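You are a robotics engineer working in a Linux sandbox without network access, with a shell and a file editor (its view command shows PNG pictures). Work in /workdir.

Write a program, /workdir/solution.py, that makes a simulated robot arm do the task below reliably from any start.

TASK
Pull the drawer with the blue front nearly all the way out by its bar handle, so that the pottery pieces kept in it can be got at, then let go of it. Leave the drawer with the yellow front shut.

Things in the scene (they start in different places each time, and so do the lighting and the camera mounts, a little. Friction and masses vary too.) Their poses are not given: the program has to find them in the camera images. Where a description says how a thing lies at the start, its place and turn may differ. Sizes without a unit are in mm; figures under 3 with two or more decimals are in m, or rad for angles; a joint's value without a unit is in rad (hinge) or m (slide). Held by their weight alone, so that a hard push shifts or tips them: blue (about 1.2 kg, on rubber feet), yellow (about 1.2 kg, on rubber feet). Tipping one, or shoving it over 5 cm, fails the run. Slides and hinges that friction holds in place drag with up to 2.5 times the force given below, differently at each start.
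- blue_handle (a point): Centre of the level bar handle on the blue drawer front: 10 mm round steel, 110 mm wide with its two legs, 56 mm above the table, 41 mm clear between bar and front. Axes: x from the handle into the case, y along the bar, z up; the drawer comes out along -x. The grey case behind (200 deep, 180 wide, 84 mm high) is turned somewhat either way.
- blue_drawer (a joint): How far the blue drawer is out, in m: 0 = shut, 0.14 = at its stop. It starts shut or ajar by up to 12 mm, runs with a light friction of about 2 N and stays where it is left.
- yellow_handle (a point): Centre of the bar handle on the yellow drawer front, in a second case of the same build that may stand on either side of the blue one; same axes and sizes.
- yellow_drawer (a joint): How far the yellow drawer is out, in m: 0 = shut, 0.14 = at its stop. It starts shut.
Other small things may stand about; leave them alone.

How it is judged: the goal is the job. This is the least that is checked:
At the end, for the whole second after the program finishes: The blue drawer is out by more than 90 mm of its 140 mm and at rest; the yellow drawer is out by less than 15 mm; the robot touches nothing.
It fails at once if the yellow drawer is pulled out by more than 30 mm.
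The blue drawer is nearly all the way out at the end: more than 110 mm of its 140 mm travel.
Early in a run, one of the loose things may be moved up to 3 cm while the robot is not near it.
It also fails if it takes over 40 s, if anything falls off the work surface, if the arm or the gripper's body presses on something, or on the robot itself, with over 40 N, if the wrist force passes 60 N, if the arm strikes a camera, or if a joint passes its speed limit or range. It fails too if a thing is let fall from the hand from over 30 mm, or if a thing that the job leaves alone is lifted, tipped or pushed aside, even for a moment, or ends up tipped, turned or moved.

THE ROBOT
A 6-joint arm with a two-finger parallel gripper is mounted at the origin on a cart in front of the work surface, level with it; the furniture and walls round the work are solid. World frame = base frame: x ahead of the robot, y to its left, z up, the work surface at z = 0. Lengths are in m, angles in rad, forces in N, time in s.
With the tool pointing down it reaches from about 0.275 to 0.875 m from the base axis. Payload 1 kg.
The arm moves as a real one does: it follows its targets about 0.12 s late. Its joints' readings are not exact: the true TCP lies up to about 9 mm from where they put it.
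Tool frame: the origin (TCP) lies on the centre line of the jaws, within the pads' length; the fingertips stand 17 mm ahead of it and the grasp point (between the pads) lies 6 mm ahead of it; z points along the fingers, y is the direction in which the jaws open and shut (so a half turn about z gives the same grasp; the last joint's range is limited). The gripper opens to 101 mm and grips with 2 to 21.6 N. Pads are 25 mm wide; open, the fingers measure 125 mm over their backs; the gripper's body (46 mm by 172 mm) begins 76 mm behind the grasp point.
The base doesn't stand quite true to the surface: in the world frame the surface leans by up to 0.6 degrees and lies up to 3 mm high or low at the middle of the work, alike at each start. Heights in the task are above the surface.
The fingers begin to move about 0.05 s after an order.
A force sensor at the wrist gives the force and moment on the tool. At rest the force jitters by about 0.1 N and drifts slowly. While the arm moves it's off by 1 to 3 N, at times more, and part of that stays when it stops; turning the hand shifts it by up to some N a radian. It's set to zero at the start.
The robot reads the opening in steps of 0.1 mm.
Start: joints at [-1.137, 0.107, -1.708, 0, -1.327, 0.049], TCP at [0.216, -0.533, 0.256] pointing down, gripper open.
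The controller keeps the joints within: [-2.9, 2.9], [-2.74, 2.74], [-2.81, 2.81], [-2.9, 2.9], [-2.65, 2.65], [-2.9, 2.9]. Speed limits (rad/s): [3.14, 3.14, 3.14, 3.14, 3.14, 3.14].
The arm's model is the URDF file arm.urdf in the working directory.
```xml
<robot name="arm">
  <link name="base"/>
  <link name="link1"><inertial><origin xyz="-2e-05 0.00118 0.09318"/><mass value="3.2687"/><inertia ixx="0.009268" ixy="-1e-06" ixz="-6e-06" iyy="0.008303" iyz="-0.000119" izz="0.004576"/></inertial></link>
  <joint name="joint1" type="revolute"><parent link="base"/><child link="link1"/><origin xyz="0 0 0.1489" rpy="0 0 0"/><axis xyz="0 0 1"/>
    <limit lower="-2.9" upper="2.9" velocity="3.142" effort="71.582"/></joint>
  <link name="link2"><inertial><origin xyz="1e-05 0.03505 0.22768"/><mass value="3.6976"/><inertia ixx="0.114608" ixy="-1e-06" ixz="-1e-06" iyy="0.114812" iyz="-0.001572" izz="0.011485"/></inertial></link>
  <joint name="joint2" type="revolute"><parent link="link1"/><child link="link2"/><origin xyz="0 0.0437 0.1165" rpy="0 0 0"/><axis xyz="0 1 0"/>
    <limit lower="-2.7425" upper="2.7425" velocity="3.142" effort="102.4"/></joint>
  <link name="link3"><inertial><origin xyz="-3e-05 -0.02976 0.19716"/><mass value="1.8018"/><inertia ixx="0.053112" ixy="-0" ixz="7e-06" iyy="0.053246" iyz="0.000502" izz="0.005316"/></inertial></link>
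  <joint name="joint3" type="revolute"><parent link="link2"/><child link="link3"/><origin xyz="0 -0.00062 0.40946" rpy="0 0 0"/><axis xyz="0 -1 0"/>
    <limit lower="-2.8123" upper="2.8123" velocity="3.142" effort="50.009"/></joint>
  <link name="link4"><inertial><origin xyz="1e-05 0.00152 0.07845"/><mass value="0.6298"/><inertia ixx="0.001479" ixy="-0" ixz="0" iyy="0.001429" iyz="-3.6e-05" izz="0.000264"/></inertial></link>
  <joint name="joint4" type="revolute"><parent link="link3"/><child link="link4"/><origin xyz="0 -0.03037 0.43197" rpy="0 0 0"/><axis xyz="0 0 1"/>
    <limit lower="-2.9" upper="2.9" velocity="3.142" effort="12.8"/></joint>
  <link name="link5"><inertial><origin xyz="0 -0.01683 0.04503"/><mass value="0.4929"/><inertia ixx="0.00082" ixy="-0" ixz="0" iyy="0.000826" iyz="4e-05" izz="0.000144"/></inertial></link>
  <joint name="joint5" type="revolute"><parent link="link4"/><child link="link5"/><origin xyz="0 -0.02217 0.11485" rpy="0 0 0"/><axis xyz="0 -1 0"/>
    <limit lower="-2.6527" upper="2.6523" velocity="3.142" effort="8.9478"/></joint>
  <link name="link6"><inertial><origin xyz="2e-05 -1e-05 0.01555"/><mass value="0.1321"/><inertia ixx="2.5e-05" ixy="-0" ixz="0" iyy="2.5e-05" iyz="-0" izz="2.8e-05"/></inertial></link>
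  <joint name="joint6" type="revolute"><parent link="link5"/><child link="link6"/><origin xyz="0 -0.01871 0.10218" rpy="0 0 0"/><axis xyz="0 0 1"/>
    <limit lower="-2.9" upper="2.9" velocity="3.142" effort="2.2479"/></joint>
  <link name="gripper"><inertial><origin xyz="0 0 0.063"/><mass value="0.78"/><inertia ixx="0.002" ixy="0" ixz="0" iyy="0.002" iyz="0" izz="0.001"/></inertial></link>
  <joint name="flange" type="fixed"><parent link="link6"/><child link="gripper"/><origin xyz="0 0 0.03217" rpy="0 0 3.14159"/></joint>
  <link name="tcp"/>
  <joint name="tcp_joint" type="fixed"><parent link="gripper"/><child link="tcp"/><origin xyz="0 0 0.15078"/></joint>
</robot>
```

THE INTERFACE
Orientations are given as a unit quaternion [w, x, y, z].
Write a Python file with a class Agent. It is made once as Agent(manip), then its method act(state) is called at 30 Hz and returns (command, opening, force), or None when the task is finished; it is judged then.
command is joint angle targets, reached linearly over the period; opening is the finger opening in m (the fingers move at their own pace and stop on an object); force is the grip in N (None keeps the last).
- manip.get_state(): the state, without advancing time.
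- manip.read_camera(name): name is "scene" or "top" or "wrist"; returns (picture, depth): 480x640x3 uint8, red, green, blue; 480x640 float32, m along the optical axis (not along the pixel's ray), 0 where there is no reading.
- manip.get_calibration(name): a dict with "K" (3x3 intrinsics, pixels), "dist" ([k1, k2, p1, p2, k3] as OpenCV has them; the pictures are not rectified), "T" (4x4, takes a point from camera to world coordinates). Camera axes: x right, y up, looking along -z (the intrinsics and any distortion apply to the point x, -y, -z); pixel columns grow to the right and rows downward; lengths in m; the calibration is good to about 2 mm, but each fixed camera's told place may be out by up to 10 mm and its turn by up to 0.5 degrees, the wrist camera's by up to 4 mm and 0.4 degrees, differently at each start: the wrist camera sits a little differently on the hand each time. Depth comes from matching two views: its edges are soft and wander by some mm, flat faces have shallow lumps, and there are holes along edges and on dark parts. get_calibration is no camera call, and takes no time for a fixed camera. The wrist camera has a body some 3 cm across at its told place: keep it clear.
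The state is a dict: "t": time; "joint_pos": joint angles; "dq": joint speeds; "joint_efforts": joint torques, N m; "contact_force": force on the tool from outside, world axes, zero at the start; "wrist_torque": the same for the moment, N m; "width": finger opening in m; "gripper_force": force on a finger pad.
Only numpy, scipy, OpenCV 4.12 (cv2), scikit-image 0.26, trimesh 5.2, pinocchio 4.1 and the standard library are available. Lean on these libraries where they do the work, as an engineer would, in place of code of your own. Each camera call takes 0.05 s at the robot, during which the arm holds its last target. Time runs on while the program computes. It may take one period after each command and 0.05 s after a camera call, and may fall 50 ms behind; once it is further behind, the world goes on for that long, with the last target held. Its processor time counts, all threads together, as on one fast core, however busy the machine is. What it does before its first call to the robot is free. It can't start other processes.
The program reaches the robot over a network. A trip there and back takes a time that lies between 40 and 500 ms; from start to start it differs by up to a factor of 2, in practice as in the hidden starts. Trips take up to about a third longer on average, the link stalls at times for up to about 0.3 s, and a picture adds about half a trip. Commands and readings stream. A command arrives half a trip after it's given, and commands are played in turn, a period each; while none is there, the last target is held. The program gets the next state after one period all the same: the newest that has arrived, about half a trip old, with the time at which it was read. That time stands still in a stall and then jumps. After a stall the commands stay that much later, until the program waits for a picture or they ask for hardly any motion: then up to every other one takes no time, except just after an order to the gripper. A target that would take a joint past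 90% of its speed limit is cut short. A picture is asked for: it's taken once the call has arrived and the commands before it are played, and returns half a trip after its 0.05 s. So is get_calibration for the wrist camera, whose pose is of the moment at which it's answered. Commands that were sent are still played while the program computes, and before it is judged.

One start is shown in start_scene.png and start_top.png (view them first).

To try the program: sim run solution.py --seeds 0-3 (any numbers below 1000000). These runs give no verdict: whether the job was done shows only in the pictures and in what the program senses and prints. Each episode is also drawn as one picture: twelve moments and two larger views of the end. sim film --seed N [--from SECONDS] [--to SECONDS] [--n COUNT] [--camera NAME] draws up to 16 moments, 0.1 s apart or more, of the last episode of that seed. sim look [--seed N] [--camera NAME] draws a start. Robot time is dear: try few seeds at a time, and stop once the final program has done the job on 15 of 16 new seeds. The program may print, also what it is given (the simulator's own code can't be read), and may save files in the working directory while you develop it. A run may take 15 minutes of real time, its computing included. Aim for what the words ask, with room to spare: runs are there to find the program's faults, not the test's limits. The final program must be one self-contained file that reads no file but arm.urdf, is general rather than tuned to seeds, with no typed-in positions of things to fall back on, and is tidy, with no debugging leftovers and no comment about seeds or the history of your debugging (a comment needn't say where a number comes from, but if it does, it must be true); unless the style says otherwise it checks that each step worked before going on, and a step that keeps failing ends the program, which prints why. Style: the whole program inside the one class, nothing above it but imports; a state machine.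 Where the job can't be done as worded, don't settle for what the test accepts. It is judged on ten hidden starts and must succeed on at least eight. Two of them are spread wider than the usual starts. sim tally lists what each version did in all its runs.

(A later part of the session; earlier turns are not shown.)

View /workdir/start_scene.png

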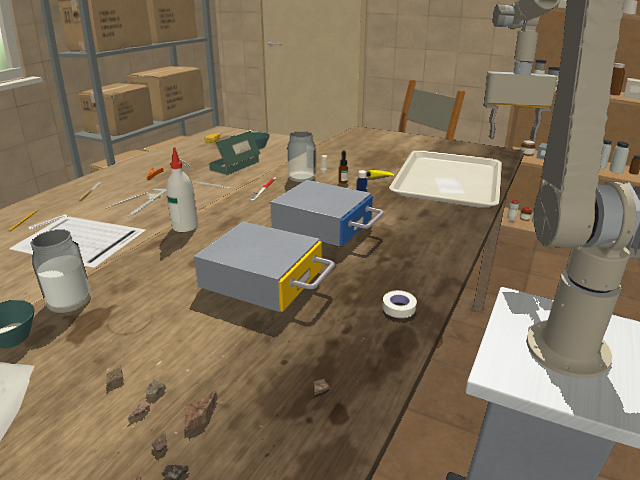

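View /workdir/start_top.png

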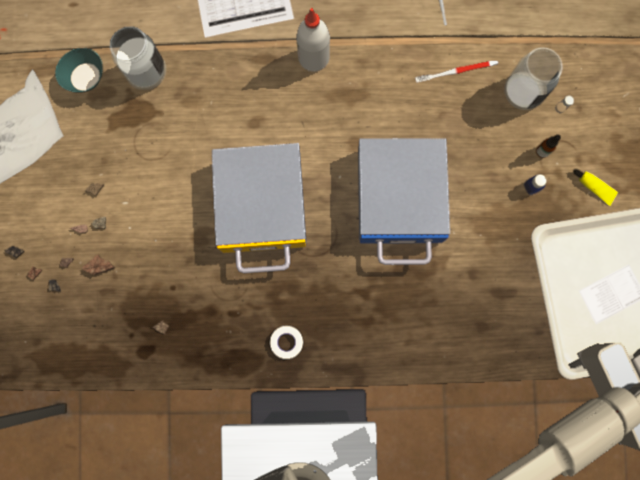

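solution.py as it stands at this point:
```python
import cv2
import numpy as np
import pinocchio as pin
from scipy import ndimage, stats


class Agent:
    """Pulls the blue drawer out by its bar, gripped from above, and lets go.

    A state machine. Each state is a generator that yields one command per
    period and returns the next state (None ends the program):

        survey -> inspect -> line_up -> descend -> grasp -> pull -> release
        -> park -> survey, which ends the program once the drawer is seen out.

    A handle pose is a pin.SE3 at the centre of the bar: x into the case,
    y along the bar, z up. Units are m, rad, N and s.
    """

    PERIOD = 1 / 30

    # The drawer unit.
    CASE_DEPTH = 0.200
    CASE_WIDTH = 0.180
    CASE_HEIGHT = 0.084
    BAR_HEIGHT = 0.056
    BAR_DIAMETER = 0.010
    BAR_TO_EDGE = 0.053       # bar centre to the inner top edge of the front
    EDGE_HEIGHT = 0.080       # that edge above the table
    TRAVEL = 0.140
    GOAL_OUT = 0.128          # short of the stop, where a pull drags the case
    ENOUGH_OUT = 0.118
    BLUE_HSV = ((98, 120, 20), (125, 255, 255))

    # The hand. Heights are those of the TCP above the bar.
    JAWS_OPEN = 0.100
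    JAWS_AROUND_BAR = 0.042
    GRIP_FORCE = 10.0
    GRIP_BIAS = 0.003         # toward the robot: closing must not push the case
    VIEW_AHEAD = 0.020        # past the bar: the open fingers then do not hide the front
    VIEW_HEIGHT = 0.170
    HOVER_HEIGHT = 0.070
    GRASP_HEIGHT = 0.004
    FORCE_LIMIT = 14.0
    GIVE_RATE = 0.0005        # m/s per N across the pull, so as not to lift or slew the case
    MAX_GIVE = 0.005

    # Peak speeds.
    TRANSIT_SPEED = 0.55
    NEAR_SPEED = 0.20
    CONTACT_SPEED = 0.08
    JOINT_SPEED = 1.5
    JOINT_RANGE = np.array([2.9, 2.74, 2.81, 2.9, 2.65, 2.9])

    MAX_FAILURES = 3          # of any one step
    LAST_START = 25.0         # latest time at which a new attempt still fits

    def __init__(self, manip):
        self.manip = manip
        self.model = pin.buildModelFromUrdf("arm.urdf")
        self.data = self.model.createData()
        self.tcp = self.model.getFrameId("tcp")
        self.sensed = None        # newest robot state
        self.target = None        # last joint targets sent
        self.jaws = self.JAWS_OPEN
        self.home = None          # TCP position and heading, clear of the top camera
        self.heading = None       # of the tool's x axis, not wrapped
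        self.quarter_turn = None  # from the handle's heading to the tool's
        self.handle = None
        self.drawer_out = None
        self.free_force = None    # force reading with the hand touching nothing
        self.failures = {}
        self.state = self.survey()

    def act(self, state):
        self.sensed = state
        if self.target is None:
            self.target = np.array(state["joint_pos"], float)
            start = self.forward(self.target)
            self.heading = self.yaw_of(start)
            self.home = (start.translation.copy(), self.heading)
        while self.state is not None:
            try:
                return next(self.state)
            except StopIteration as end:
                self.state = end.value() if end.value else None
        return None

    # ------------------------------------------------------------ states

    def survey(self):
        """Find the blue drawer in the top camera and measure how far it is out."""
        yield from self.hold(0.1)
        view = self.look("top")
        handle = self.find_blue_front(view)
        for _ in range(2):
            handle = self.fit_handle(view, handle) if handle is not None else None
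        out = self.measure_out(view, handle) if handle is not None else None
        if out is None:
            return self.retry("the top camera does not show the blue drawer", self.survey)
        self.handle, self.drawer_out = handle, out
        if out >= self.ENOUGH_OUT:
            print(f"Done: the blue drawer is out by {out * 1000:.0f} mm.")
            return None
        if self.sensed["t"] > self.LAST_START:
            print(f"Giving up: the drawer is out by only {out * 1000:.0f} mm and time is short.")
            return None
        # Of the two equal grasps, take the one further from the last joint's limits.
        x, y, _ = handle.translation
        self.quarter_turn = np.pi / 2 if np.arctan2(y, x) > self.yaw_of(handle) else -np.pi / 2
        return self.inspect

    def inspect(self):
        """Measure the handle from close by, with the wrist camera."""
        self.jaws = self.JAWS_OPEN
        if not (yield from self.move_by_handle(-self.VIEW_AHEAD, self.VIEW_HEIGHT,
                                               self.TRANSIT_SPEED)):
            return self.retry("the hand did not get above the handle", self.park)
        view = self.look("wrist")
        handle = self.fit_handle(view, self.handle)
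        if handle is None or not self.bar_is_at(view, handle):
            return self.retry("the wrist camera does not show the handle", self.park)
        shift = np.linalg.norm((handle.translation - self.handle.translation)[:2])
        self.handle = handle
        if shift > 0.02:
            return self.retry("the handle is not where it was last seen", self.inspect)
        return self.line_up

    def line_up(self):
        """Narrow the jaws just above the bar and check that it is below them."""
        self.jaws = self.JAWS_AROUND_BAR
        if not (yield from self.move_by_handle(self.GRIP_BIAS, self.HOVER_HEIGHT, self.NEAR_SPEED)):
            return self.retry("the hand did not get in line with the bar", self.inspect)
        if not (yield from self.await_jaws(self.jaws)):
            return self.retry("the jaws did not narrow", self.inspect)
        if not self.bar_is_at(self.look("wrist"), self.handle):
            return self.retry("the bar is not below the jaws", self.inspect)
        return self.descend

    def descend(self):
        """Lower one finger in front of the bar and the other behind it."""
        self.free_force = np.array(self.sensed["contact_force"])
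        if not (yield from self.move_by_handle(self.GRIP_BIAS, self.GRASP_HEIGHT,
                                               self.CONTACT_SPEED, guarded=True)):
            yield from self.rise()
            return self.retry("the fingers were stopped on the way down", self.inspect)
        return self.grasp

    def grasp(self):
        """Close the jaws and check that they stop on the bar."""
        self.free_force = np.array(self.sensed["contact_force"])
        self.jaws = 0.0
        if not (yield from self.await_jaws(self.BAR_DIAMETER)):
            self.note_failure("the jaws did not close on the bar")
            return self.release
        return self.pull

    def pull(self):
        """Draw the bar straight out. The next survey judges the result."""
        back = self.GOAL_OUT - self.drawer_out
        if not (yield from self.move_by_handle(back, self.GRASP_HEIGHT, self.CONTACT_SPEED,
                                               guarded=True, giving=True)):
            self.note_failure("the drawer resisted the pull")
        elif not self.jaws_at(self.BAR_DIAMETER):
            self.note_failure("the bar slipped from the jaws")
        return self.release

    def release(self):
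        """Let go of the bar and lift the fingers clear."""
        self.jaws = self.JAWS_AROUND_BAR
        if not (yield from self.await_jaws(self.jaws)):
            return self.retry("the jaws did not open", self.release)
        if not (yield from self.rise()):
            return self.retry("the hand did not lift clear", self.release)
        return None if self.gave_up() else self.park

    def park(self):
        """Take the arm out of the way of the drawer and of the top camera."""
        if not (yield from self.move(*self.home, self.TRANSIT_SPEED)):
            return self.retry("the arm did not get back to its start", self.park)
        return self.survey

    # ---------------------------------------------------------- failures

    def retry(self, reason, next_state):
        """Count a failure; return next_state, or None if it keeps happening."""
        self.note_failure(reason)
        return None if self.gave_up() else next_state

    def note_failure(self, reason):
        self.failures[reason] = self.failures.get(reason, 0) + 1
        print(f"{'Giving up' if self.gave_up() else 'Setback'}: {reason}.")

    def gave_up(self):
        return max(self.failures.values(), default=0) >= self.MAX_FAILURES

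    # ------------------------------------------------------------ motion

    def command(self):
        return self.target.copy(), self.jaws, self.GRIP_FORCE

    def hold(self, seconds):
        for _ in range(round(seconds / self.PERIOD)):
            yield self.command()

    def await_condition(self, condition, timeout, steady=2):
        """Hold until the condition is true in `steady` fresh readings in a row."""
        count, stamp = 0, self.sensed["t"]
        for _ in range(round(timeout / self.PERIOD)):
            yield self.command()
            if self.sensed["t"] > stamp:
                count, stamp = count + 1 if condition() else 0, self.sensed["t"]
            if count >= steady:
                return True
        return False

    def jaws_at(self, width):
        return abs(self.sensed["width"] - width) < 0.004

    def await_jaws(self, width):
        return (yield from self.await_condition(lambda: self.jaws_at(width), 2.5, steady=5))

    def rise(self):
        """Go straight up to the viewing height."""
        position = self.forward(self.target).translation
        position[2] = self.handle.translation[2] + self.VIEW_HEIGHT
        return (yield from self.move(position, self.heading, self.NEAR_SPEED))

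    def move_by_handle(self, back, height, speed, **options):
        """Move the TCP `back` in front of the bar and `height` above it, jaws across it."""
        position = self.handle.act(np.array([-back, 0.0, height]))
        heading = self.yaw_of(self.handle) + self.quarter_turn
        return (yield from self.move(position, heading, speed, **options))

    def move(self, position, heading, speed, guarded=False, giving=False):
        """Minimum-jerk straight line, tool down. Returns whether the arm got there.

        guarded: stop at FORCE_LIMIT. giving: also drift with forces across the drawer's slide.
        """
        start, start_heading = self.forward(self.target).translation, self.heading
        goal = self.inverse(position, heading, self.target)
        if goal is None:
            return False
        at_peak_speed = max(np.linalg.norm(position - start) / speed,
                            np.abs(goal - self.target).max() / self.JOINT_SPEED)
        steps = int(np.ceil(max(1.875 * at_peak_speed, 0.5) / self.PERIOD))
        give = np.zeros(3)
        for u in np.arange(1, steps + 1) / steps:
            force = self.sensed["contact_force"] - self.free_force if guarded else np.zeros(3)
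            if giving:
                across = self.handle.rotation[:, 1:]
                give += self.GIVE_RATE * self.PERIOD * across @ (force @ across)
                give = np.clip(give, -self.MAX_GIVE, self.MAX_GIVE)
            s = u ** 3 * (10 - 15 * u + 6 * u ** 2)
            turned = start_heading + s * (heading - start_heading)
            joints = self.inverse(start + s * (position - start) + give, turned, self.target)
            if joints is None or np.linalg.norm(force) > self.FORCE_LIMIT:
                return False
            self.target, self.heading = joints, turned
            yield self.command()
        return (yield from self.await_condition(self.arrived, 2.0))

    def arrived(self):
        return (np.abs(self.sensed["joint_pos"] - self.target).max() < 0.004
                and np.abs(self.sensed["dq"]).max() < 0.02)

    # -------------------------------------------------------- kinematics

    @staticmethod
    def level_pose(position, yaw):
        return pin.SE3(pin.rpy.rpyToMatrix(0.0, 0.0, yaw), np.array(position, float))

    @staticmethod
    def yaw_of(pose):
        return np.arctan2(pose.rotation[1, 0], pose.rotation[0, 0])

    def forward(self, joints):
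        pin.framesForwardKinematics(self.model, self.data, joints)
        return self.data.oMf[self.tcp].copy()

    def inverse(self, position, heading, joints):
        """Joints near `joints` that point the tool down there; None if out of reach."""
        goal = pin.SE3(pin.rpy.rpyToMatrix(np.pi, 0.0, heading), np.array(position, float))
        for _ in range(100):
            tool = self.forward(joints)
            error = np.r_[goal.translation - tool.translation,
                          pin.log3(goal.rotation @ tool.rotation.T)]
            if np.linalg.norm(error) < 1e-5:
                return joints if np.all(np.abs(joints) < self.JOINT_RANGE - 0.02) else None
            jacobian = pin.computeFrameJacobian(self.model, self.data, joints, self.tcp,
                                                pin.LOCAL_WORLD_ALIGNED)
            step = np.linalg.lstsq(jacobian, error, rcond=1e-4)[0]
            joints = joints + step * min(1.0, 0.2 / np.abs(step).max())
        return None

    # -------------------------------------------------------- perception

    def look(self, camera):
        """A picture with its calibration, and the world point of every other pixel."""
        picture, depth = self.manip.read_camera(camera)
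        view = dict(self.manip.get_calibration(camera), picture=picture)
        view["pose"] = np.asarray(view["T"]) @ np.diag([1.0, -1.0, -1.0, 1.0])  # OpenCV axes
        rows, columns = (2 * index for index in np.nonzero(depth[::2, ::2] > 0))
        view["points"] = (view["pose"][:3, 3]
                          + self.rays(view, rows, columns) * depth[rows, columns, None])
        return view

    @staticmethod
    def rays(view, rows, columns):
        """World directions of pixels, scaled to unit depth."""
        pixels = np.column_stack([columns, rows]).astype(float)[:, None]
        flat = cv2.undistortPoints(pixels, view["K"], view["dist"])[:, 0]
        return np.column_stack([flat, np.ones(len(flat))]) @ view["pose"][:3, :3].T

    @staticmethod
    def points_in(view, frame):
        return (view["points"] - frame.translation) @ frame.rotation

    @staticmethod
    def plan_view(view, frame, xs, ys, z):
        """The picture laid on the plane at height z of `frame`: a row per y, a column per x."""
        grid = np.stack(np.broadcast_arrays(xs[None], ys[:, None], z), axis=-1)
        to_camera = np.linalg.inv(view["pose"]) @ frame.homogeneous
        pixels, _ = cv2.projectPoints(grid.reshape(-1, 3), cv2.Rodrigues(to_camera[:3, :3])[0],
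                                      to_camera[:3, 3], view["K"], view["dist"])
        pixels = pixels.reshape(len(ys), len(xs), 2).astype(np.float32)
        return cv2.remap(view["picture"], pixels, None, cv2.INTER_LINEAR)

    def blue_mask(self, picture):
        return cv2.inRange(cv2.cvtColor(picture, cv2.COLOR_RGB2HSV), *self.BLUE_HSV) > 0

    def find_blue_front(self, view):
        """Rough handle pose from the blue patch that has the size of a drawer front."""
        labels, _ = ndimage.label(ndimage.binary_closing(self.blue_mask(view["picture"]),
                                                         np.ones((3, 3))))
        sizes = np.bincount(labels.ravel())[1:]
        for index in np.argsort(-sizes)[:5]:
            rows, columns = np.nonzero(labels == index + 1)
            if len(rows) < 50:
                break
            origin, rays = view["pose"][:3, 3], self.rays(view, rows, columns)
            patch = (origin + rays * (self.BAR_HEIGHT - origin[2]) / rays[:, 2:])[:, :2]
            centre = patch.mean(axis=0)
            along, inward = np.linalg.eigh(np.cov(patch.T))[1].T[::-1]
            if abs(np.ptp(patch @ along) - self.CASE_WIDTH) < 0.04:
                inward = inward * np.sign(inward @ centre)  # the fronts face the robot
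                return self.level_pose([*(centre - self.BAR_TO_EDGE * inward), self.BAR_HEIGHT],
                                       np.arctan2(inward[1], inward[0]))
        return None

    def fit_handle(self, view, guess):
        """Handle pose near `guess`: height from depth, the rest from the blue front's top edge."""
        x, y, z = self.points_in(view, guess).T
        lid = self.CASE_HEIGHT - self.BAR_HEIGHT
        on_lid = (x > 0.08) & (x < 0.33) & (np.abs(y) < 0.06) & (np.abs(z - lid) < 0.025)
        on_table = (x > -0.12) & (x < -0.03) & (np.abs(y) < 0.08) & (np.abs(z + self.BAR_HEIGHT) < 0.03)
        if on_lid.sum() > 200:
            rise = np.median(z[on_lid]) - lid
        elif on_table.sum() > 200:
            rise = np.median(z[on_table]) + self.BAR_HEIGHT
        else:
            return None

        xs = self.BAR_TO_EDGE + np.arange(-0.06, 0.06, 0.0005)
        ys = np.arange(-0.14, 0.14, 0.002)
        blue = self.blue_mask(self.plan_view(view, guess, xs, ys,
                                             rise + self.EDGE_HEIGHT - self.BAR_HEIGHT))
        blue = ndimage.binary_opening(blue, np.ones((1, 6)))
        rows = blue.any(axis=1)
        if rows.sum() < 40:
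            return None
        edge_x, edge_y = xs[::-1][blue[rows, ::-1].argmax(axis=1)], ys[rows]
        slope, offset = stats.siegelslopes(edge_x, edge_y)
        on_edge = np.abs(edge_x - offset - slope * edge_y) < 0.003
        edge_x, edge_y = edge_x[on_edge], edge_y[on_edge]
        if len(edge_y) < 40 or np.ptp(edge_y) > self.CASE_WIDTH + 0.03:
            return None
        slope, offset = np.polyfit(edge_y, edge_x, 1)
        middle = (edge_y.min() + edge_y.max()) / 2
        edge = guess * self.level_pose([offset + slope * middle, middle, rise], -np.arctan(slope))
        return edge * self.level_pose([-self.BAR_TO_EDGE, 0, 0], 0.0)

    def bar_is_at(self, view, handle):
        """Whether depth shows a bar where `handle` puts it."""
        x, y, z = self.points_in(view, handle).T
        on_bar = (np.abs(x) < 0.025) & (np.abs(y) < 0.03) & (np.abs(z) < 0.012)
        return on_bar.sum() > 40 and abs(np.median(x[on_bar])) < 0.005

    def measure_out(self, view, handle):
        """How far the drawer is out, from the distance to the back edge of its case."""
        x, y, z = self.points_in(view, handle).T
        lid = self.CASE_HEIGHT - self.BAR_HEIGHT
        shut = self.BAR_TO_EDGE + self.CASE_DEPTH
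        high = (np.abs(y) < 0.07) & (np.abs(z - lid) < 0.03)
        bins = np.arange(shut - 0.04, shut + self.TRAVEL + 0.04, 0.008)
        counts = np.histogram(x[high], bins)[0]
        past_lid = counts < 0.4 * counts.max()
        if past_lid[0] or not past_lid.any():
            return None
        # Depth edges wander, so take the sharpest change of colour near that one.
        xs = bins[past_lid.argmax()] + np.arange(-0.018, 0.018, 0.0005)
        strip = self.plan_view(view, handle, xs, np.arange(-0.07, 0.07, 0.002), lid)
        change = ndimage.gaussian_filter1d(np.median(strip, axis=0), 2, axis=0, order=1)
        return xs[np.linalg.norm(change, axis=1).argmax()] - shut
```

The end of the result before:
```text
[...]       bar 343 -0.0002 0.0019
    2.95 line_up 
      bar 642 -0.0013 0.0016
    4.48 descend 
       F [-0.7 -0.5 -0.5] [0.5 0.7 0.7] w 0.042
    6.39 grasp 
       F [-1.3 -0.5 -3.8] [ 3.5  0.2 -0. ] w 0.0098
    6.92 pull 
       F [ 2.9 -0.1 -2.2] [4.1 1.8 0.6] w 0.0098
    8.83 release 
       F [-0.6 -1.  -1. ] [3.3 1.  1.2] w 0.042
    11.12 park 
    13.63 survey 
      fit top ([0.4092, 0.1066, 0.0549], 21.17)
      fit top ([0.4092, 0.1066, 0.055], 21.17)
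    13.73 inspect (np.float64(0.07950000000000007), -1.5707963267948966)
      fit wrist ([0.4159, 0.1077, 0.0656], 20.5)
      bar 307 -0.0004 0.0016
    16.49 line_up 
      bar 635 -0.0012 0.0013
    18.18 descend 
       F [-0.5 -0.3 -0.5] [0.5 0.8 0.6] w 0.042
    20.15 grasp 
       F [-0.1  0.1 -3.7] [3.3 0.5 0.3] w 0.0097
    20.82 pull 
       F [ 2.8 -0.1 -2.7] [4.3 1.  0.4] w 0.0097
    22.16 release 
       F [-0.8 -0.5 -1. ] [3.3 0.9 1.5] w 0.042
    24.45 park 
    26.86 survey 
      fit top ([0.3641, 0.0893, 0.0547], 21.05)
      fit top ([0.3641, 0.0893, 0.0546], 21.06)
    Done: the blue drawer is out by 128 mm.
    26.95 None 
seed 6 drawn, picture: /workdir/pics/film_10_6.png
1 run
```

```bash
cd /workdir; python - <<'E'
s=open('solution.py').read()
s=s.replace("LAST_START = 25.0","LAST_START = 22.0")
s=s.replace("""    def note_failure(self, reason):
""","""    def note_failure(self, reason):
        \"\"\"Count a failure and say what it was.\"\"\"
""").replace('"""Count a failure; return next_state, or None if it keeps happening."""','"""Return next_state after a failure, or None if it keeps happening."""')
s=s.replace("""        on_table = (x > -0.12) & (x < -0.03) & (np.abs(y) < 0.08) & (np.abs(z + self.BAR_HEIGHT) < 0.03)
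""","""        on_table = ((x > -0.12) & (x < -0.03) & (np.abs(y) < 0.08)
                    & (np.abs(z + self.BAR_HEIGHT) < 0.03))
""")
open('solution.py','w').write(s)
E
sed -n 15,185p solution.py; sim run solution.py --seeds 100-107
```

```text

    A handle pose is a pin.SE3 at the centre of the bar: x into the case,
    y along the bar, z up. Units are m, rad, N and s.
    """

    PERIOD = 1 / 30

    # The drawer unit.
    CASE_DEPTH = 0.200
    CASE_WIDTH = 0.180
    CASE_HEIGHT = 0.084
    BAR_HEIGHT = 0.056
    BAR_DIAMETER = 0.010
    BAR_TO_EDGE = 0.053       # bar centre to the inner top edge of the front
    EDGE_HEIGHT = 0.080       # that edge above the table
    TRAVEL = 0.140
    GOAL_OUT = 0.128          # short of the stop, where a pull drags the case
    ENOUGH_OUT = 0.118
    BLUE_HSV = ((98, 120, 20), (125, 255, 255))

    # The hand. Heights are those of the TCP above the bar.
    JAWS_OPEN = 0.100
    JAWS_AROUND_BAR = 0.042
    GRIP_FORCE = 10.0
    GRIP_BIAS = 0.003         # toward the robot: closing must not push the case
    VIEW_AHEAD = 0.020        # past the bar: the open fingers then do not hide the front
    VIEW_HEIGHT = 0.170
    HOVER_HEIGHT = 0.070
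    GRASP_HEIGHT = 0.004
    FORCE_LIMIT = 14.0
    GIVE_RATE = 0.0005        # m/s per N across the pull, so as not to lift or slew the case
    MAX_GIVE = 0.005

    # Peak speeds.
    TRANSIT_SPEED = 0.55
    NEAR_SPEED = 0.20
    CONTACT_SPEED = 0.08
    JOINT_SPEED = 1.5
    JOINT_RANGE = np.array([2.9, 2.74, 2.81, 2.9, 2.65, 2.9])

    MAX_FAILURES = 3          # of any one step
    LAST_START = 22.0         # latest time at which a new attempt still fits

    def __init__(self, manip):
        self.manip = manip
        self.model = pin.buildModelFromUrdf("arm.urdf")
        self.data = self.model.createData()
        self.tcp = self.model.getFrameId("tcp")
        self.sensed = None        # newest robot state
        self.target = None        # last joint targets sent
        self.jaws = self.JAWS_OPEN
        self.home = None          # TCP position and heading, clear of the top camera
        self.heading = None       # of the tool's x axis, not wrapped
        self.quarter_turn = None  # from the handle's heading to the tool's
        self.handle = None
        self.drawer_out = None
        self.free_force = None    # force reading with the hand touching nothing
        self.failures = {}
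        self.state = self.survey()

    def act(self, state):
        self.sensed = state
        if self.target is None:
            self.target = np.array(state["joint_pos"], float)
            start = self.forward(self.target)
            self.heading = self.yaw_of(start)
            self.home = (start.translation.copy(), self.heading)
        while self.state is not None:
            try:
                return next(self.state)
            except StopIteration as end:
                self.state = end.value() if end.value else None
        return None

    # ------------------------------------------------------------ states

    def survey(self):
        """Find the blue drawer in the top camera and measure how far it is out."""
        yield from self.hold(0.1)
        view = self.look("top")
        handle = self.find_blue_front(view)
        for _ in range(2):
            handle = self.fit_handle(view, handle) if handle is not None else None
        out = self.measure_out(view, handle) if handle is not None else None
        if out is None:
            return self.retry("the top camera does not show the blue drawer", self.survey)
        self.handle, self.drawer_out = handle, out
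        if out >= self.ENOUGH_OUT:
            print(f"Done: the blue drawer is out by {out * 1000:.0f} mm.")
            return None
        if self.sensed["t"] > self.LAST_START:
            print(f"Giving up: the drawer is out by only {out * 1000:.0f} mm and time is short.")
            return None
        # Of the two equal grasps, take the one further from the last joint's limits.
        x, y, _ = handle.translation
        self.quarter_turn = np.pi / 2 if np.arctan2(y, x) > self.yaw_of(handle) else -np.pi / 2
        return self.inspect

    def inspect(self):
        """Measure the handle from close by, with the wrist camera."""
        self.jaws = self.JAWS_OPEN
        if not (yield from self.move_by_handle(-self.VIEW_AHEAD, self.VIEW_HEIGHT,
                                               self.TRANSIT_SPEED)):
            return self.retry("the hand did not get above the handle", self.park)
        view = self.look("wrist")
        handle = self.fit_handle(view, self.handle)
        if handle is None or not self.bar_is_at(view, handle):
            return self.retry("the wrist camera does not show the handle", self.park)
        shift = np.linalg.norm((handle.translation - self.handle.translation)[:2])
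        self.handle = handle
        if shift > 0.02:
            return self.retry("the handle is not where it was last seen", self.inspect)
        return self.line_up

    def line_up(self):
        """Narrow the jaws just above the bar and check that it is below them."""
        self.jaws = self.JAWS_AROUND_BAR
        if not (yield from self.move_by_handle(self.GRIP_BIAS, self.HOVER_HEIGHT, self.NEAR_SPEED)):
            return self.retry("the hand did not get in line with the bar", self.inspect)
        if not (yield from self.await_jaws(self.jaws)):
            return self.retry("the jaws did not narrow", self.inspect)
        if not self.bar_is_at(self.look("wrist"), self.handle):
            return self.retry("the bar is not below the jaws", self.inspect)
        return self.descend

    def descend(self):
        """Lower one finger in front of the bar and the other behind it."""
        self.free_force = np.array(self.sensed["contact_force"])
        if not (yield from self.move_by_handle(self.GRIP_BIAS, self.GRASP_HEIGHT,
                                               self.CONTACT_SPEED, guarded=True)):
            yield from self.rise()
            return self.retry("the fingers were stopped on the way down", self.inspect)
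        return self.grasp

    def grasp(self):
        """Close the jaws and check that they stop on the bar."""
        self.free_force = np.array(self.sensed["contact_force"])
        self.jaws = 0.0
        if not (yield from self.await_jaws(self.BAR_DIAMETER)):
            self.note_failure("the jaws did not close on the bar")
            return self.release
        return self.pull

    def pull(self):
        """Draw the bar straight out. The next survey judges the result."""
        back = self.GOAL_OUT - self.drawer_out
        if not (yield from self.move_by_handle(back, self.GRASP_HEIGHT, self.CONTACT_SPEED,
                                               guarded=True, giving=True)):
            self.note_failure("the drawer resisted the pull")
        elif not self.jaws_at(self.BAR_DIAMETER):
            self.note_failure("the bar slipped from the jaws")
        return self.release

    def release(self):
        """Let go of the bar and lift the fingers clear."""
        self.jaws = self.JAWS_AROUND_BAR
        if not (yield from self.await_jaws(self.jaws)):
            return self.retry("the jaws did not open", self.release)
        if not (yield from self.rise()):
            return self.retry("the hand did not lift clear", self.release)
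        return None if self.gave_up() else self.park

    def park(self):
        """Take the arm out of the way of the drawer and of the top camera."""
        if not (yield from self.move(*self.home, self.TRANSIT_SPEED)):
            return self.retry("the arm did not get back to its start", self.park)
        return self.survey

    # ---------------------------------------------------------- failures

    def retry(self, reason, next_state):
seed 100: ran (16.58 s, 0.06 s of it while the program computed)
  peaks (forces smoothed over 0.04 s; joint_speed as a share of its limit): {'wrist_N': 3.54, 'joint_speed': 0.45}
  printed:
    Done: the blue drawer is out by 126 mm.
seed 101: ran (14.9 s, 0.07 s of it while the program computed)
  peaks (forces smoothed over 0.04 s; joint_speed as a share of its limit): {'wrist_N': 3.3, 'joint_speed': 0.33}
  printed:
    Done: the blue drawer is out by 126 mm.
seed 102: ran (17.4 s, 0.11 s of it while the program computed)
  peaks (forces smoothed over 0.04 s; joint_speed as a share of its limit): {'wrist_N': 3.29, 'joint_speed': 0.44}
  printed:
    Done: the blue drawer is out by 127 mm.
seed 103: ran (16.22 s)
  peaks (forces smoothed over 0.04 s; joint_speed as a share of its limit): {'wrist_N': 4.61, 'joint_speed': 0.47}
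  printed:
    Setback: the handle is not where it was last seen.
    Done: the blue drawer is out by 129 mm.
seed 104: ran (16.74 s)
  peaks (forces smoothed over 0.04 s; joint_speed as a share of its limit): {'wrist_N': 2.84, 'joint_speed': 0.45}
  printed:
    Done: the blue drawer is out by 130 mm.
seed 105: ran (17.16 s, 0.06 s of it while the program computed)
  peaks (forces smoothed over 0.04 s; joint_speed as a share of its limit): {'wrist_N': 3.55, 'joint_speed': 0.46}
  printed:
    Done: the blue drawer is out by 124 mm.
seed 106: ran (15.18 s, 0.05 s of it while the program computed)
  peaks (forces smoothed over 0.04 s; joint_speed as a share of its limit): {'wrist_N': 3.41, 'joint_speed': 0.48}
  printed:
    Done: the blue drawer is out by 127 mm.
seed 107: ran (15.8 s, 0.11 s of it while the program computed)
  peaks (forces smoothed over 0.04 s; joint_speed as a share of its limit): {'wrist_N': 4.76, 'joint_speed': 0.53}
  printed:
    Done: the blue drawer is out by 128 mm.
seed 100 drawn, picture: /workdir/pics/film_18_100.png
seed 101 drawn, picture: /workdir/pics/film_18_101.png
seed 102 drawn, picture: /workdir/pics/film_18_102.png
seed 103 drawn, picture: /workdir/pics/film_18_103.png
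seed 104 drawn, picture: /workdir/pics/film_18_104.png
seed 105 drawn, picture: /workdir/pics/film_18_105.png
seed 106 drawn, picture: /workdir/pics/film_18_106.png
seed 107 drawn, picture: /workdir/pics/film_18_107.png
8 run
```

```bash
cd /workdir; sim run solution.py --seeds 108-115; sim tally; python -c "
import cv2,glob,numpy as np
f=[sorted(glob.glob('pics/film_*_%d.png'%s))[-1] for s in range(100,116)]
im=[cv2.imread(x)[675:,600:] for x in f]
im=[cv2.resize(i[20:370,60:580],None,fx=.95,fy=.95) for i in im]
cv2.imwrite('m.png',np.vstack([np.hstack(im[i:i+4]) for i in range(0,16,4)]))"
```

View /workdir/m.png

```text
seed 108: ran (16.62 s, 0.05 s of it while the program computed)
  peaks (forces smoothed over 0.04 s; joint_speed as a share of its limit): {'wrist_N': 2.61, 'joint_speed': 0.46}
  printed:
    Done: the blue drawer is out by 129 mm.
seed 109: ran (15.47 s, 0.16 s of it while the program computed)
  peaks (forces smoothed over 0.04 s; joint_speed as a share of its limit): {'wrist_N': 5.53, 'joint_speed': 0.48}
  printed:
    Done: the blue drawer is out by 131 mm.
seed 110: ran (14.27 s, 0.11 s of it while the program computed)
  peaks (forces smoothed over 0.04 s; joint_speed as a share of its limit): {'wrist_N': 3.17, 'joint_speed': 0.48}
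  printed:
    Done: the blue drawer is out by 127 mm.
seed 111: ran (15.77 s, 0.15 s of it while the program computed)
  peaks (forces smoothed over 0.04 s; joint_speed as a share of its limit): {'wrist_N': 4.42, 'joint_speed': 0.46}
  printed:
    Done: the blue drawer is out by 127 mm.
seed 112: ran (16.6 s)
  peaks (forces smoothed over 0.04 s; joint_speed as a share of its limit): {'wrist_N': 4.21, 'joint_speed': 0.49}
  printed:
    Done: the blue drawer is out by 123 mm.
seed 113: ran (16.11 s, 0.11 s of it while the program computed)
  peaks (forces smoothed over 0.04 s; joint_speed as a share of its limit): {'wrist_N': 4.0, 'joint_speed': 0.38}
  printed:
    Done: the blue drawer is out by 129 mm.
seed 114: ran (13.84 s)
  peaks (forces smoothed over 0.04 s; joint_speed as a share of its limit): {'wrist_N': 4.05, 'joint_speed': 0.46}
  printed:
    Done: the blue drawer is out by 126 mm.
seed 115: ran (15.2 s, 0.18 s of it while the program computed)
  peaks (forces smoothed over 0.04 s; joint_speed as a share of its limit): {'wrist_N': 3.28, 'joint_speed': 0.48}
  printed:
    Done: the blue drawer is out by 127 mm.
seed 108 drawn, picture: /workdir/pics/film_26_108.png
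seed 109 drawn, picture: /workdir/pics/film_26_109.png
seed 110 drawn, picture: /workdir/pics/film_26_110.png
seed 111 drawn, picture: /workdir/pics/film_26_111.png
seed 112 drawn, picture: /workdir/pics/film_26_112.png
seed 113 drawn, picture: /workdir/pics/film_26_113.png
seed 114 drawn, picture: /workdir/pics/film_26_114.png
seed 115 drawn, picture: /workdir/pics/film_26_115.png
8 run
version 1, probe.py: 2 runs, on seeds 0-1; peak wrist force 0 N, highest fall 0 mm, largest shift of a thing to be left alone 0 mm
version 2, probe2.py: 2 runs, on seeds 3-4; peak wrist force 2 N, highest fall 0 mm, largest shift of a thing to be left alone 0 mm
version 3, dev.py: 3 runs, on seeds 0-2; peak wrist force 7 N, highest fall 0 mm, largest shift of a thing to be left alone 129 mm
version 4, dev.py: 2 runs, on seeds 0,4; peak wrist force 4 N, highest fall 0 mm, largest shift of a thing to be left alone 129 mm
version 5, fault.py: 1 runs, on seeds 6; peak wrist force 4 N, highest fall 0 mm, largest shift of a thing to be left alone 128 mm
version 6, solution.py as it stands: 16 runs, on seeds 100-115; peak wrist force 6 N, highest fall 0 mm, largest shift of a thing to be left alone 130 mm
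```

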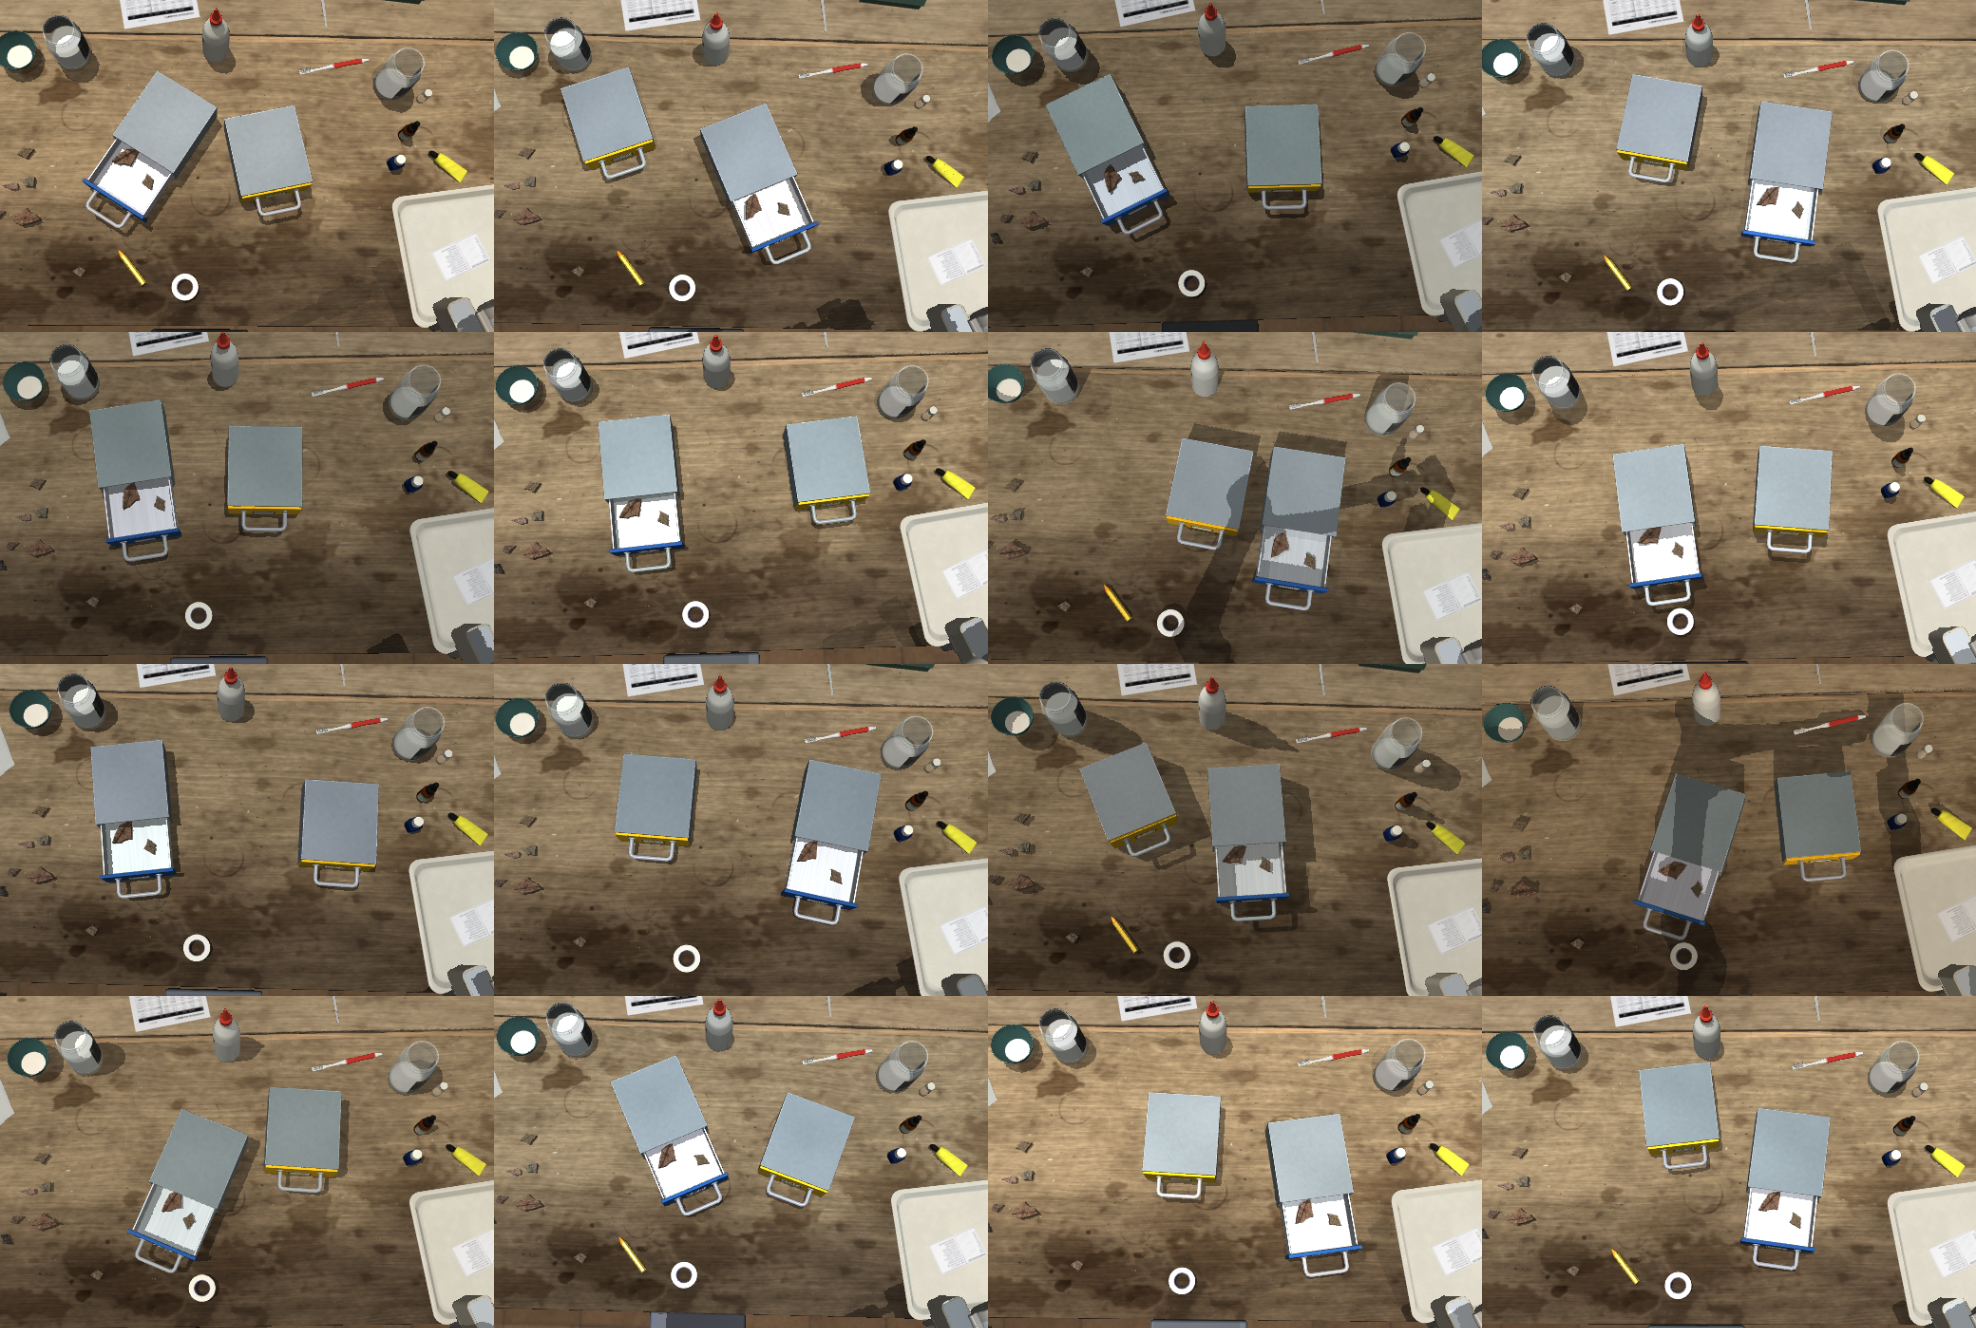

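```bash
cd /workdir; python -c "
import pickle,glob,cv2,numpy as np
r=[]
for f in sorted(glob.glob('runs/*')):
    l,v=pickle.load(open(f,'rb')); a,b=v[0][1]['picture'],v[-1][1]['picture']
    d=cv2.absdiff(cv2.GaussianBlur(a,(3,3),0),cv2.GaussianBlur(b,(3,3),0)).max(2)
    o=(b[...,::-1]*.6).astype('u1'); o[d>22]=(255,0,255); r.append(o)
cv2.imwrite('m.png',np.vstack([np.hstack(r[:3]),np.hstack(r[3:6])]))"; sim film --seed 107 --from 6 --to 12.5 --n 12 --camera scene
```

View /workdir/m.png

```text
picture: /workdir/pics/part_0_107.png
```

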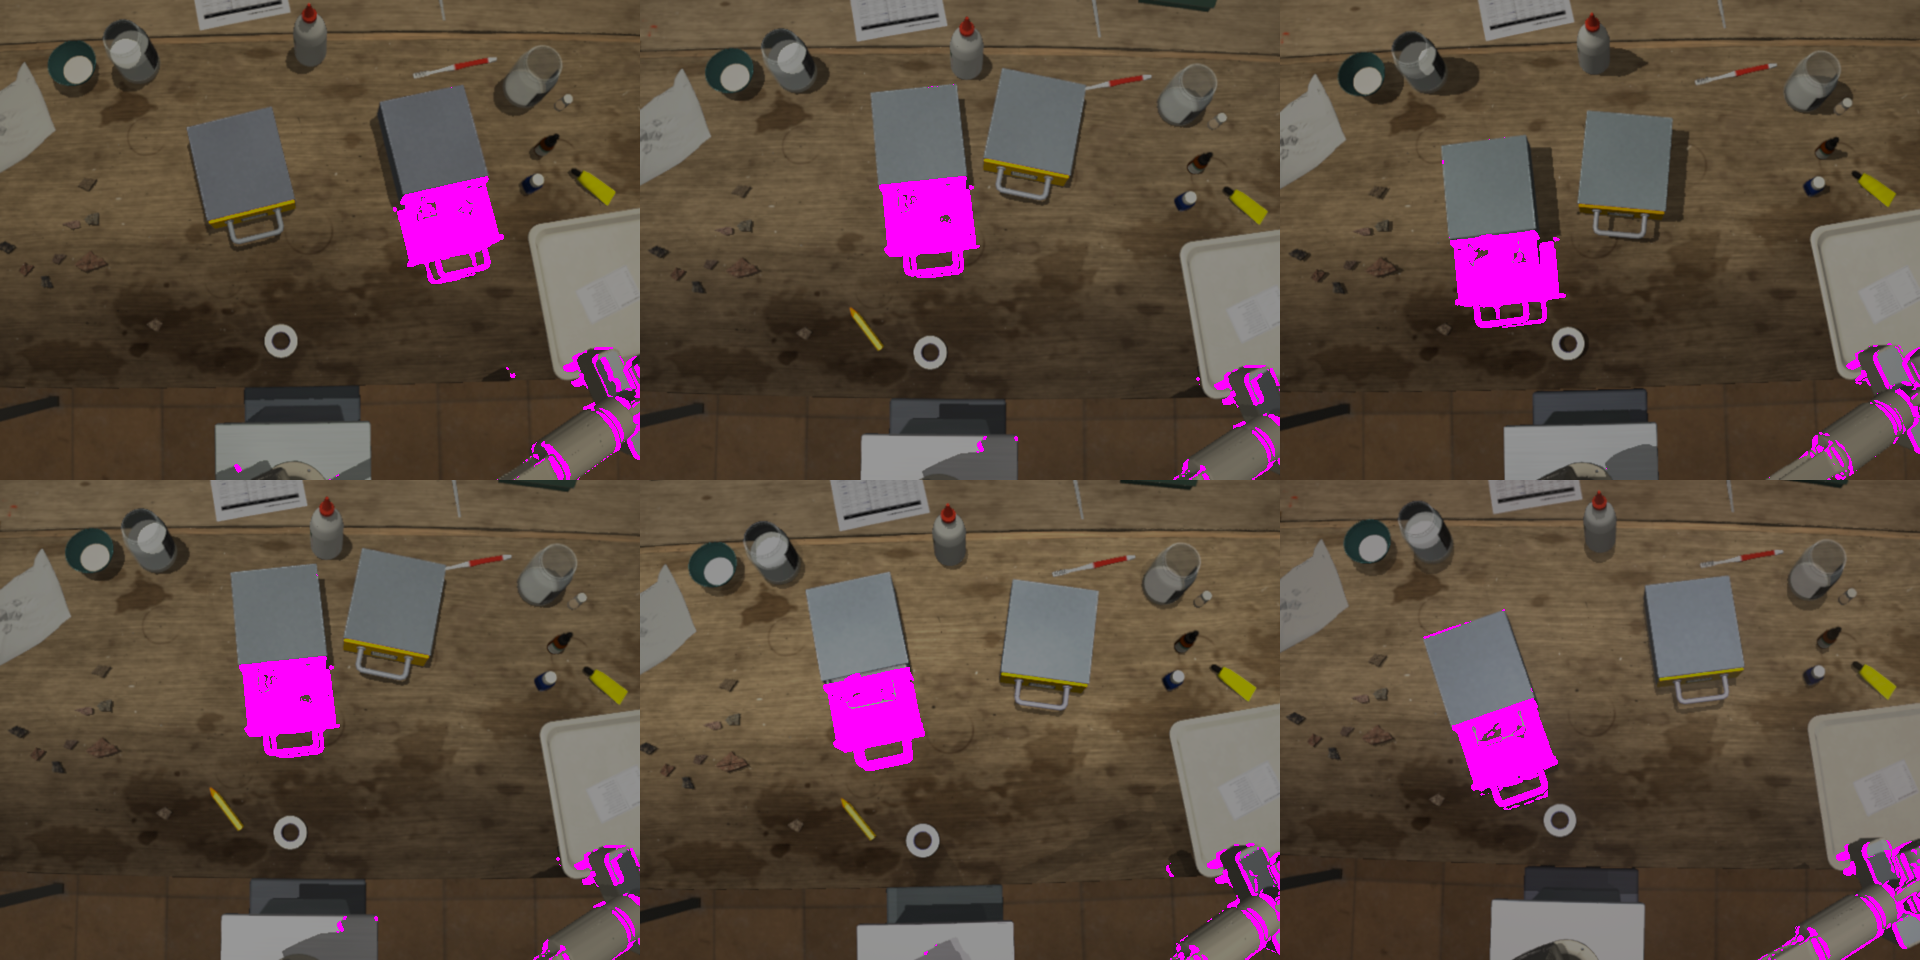

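View /workdir/pics/part_0_107.png

```bash
cd /workdir; rm -rf probe*.py probe_*.pkl w_*.pkl an.py off.py dev.py fault.py wrap.txt runs m.png m2.png __pycache__; ls; sim tally | tail -1
```

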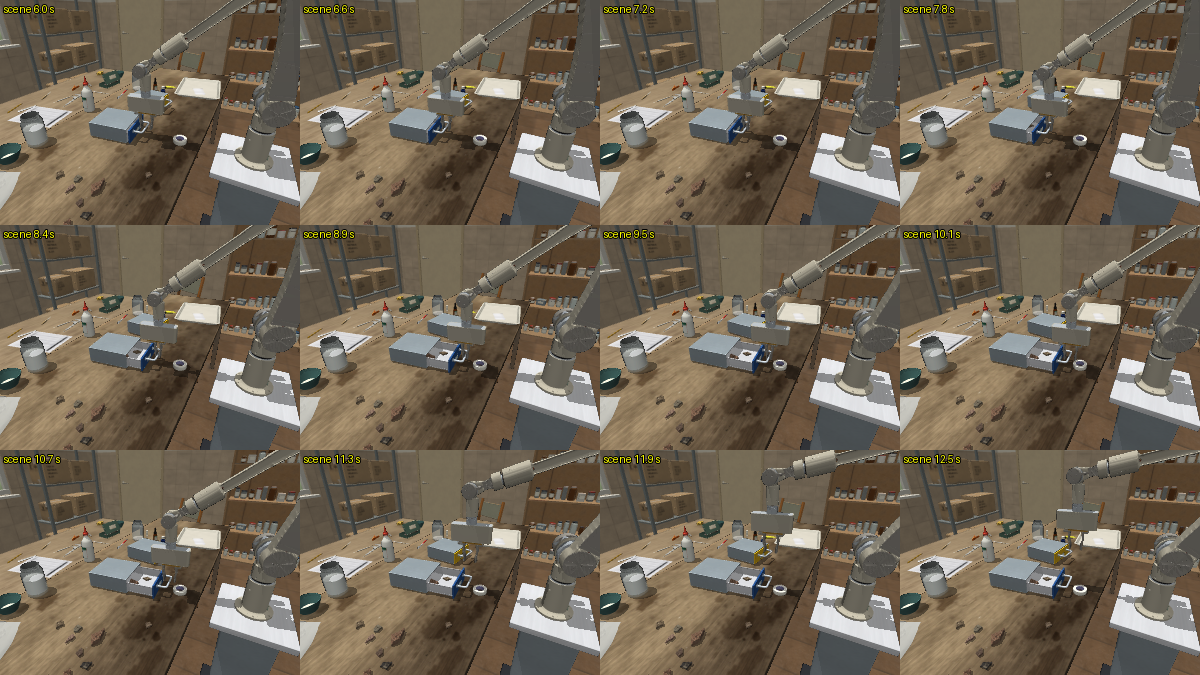

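```text
arm.urdf
pics
solution.py
start_scene.png
start_top.png
version 6, solution.py as it stands: 16 runs, on seeds 100-115; peak wrist force 6 N, highest fall 0 mm, largest shift of a thing to be left alone 130 mm
```

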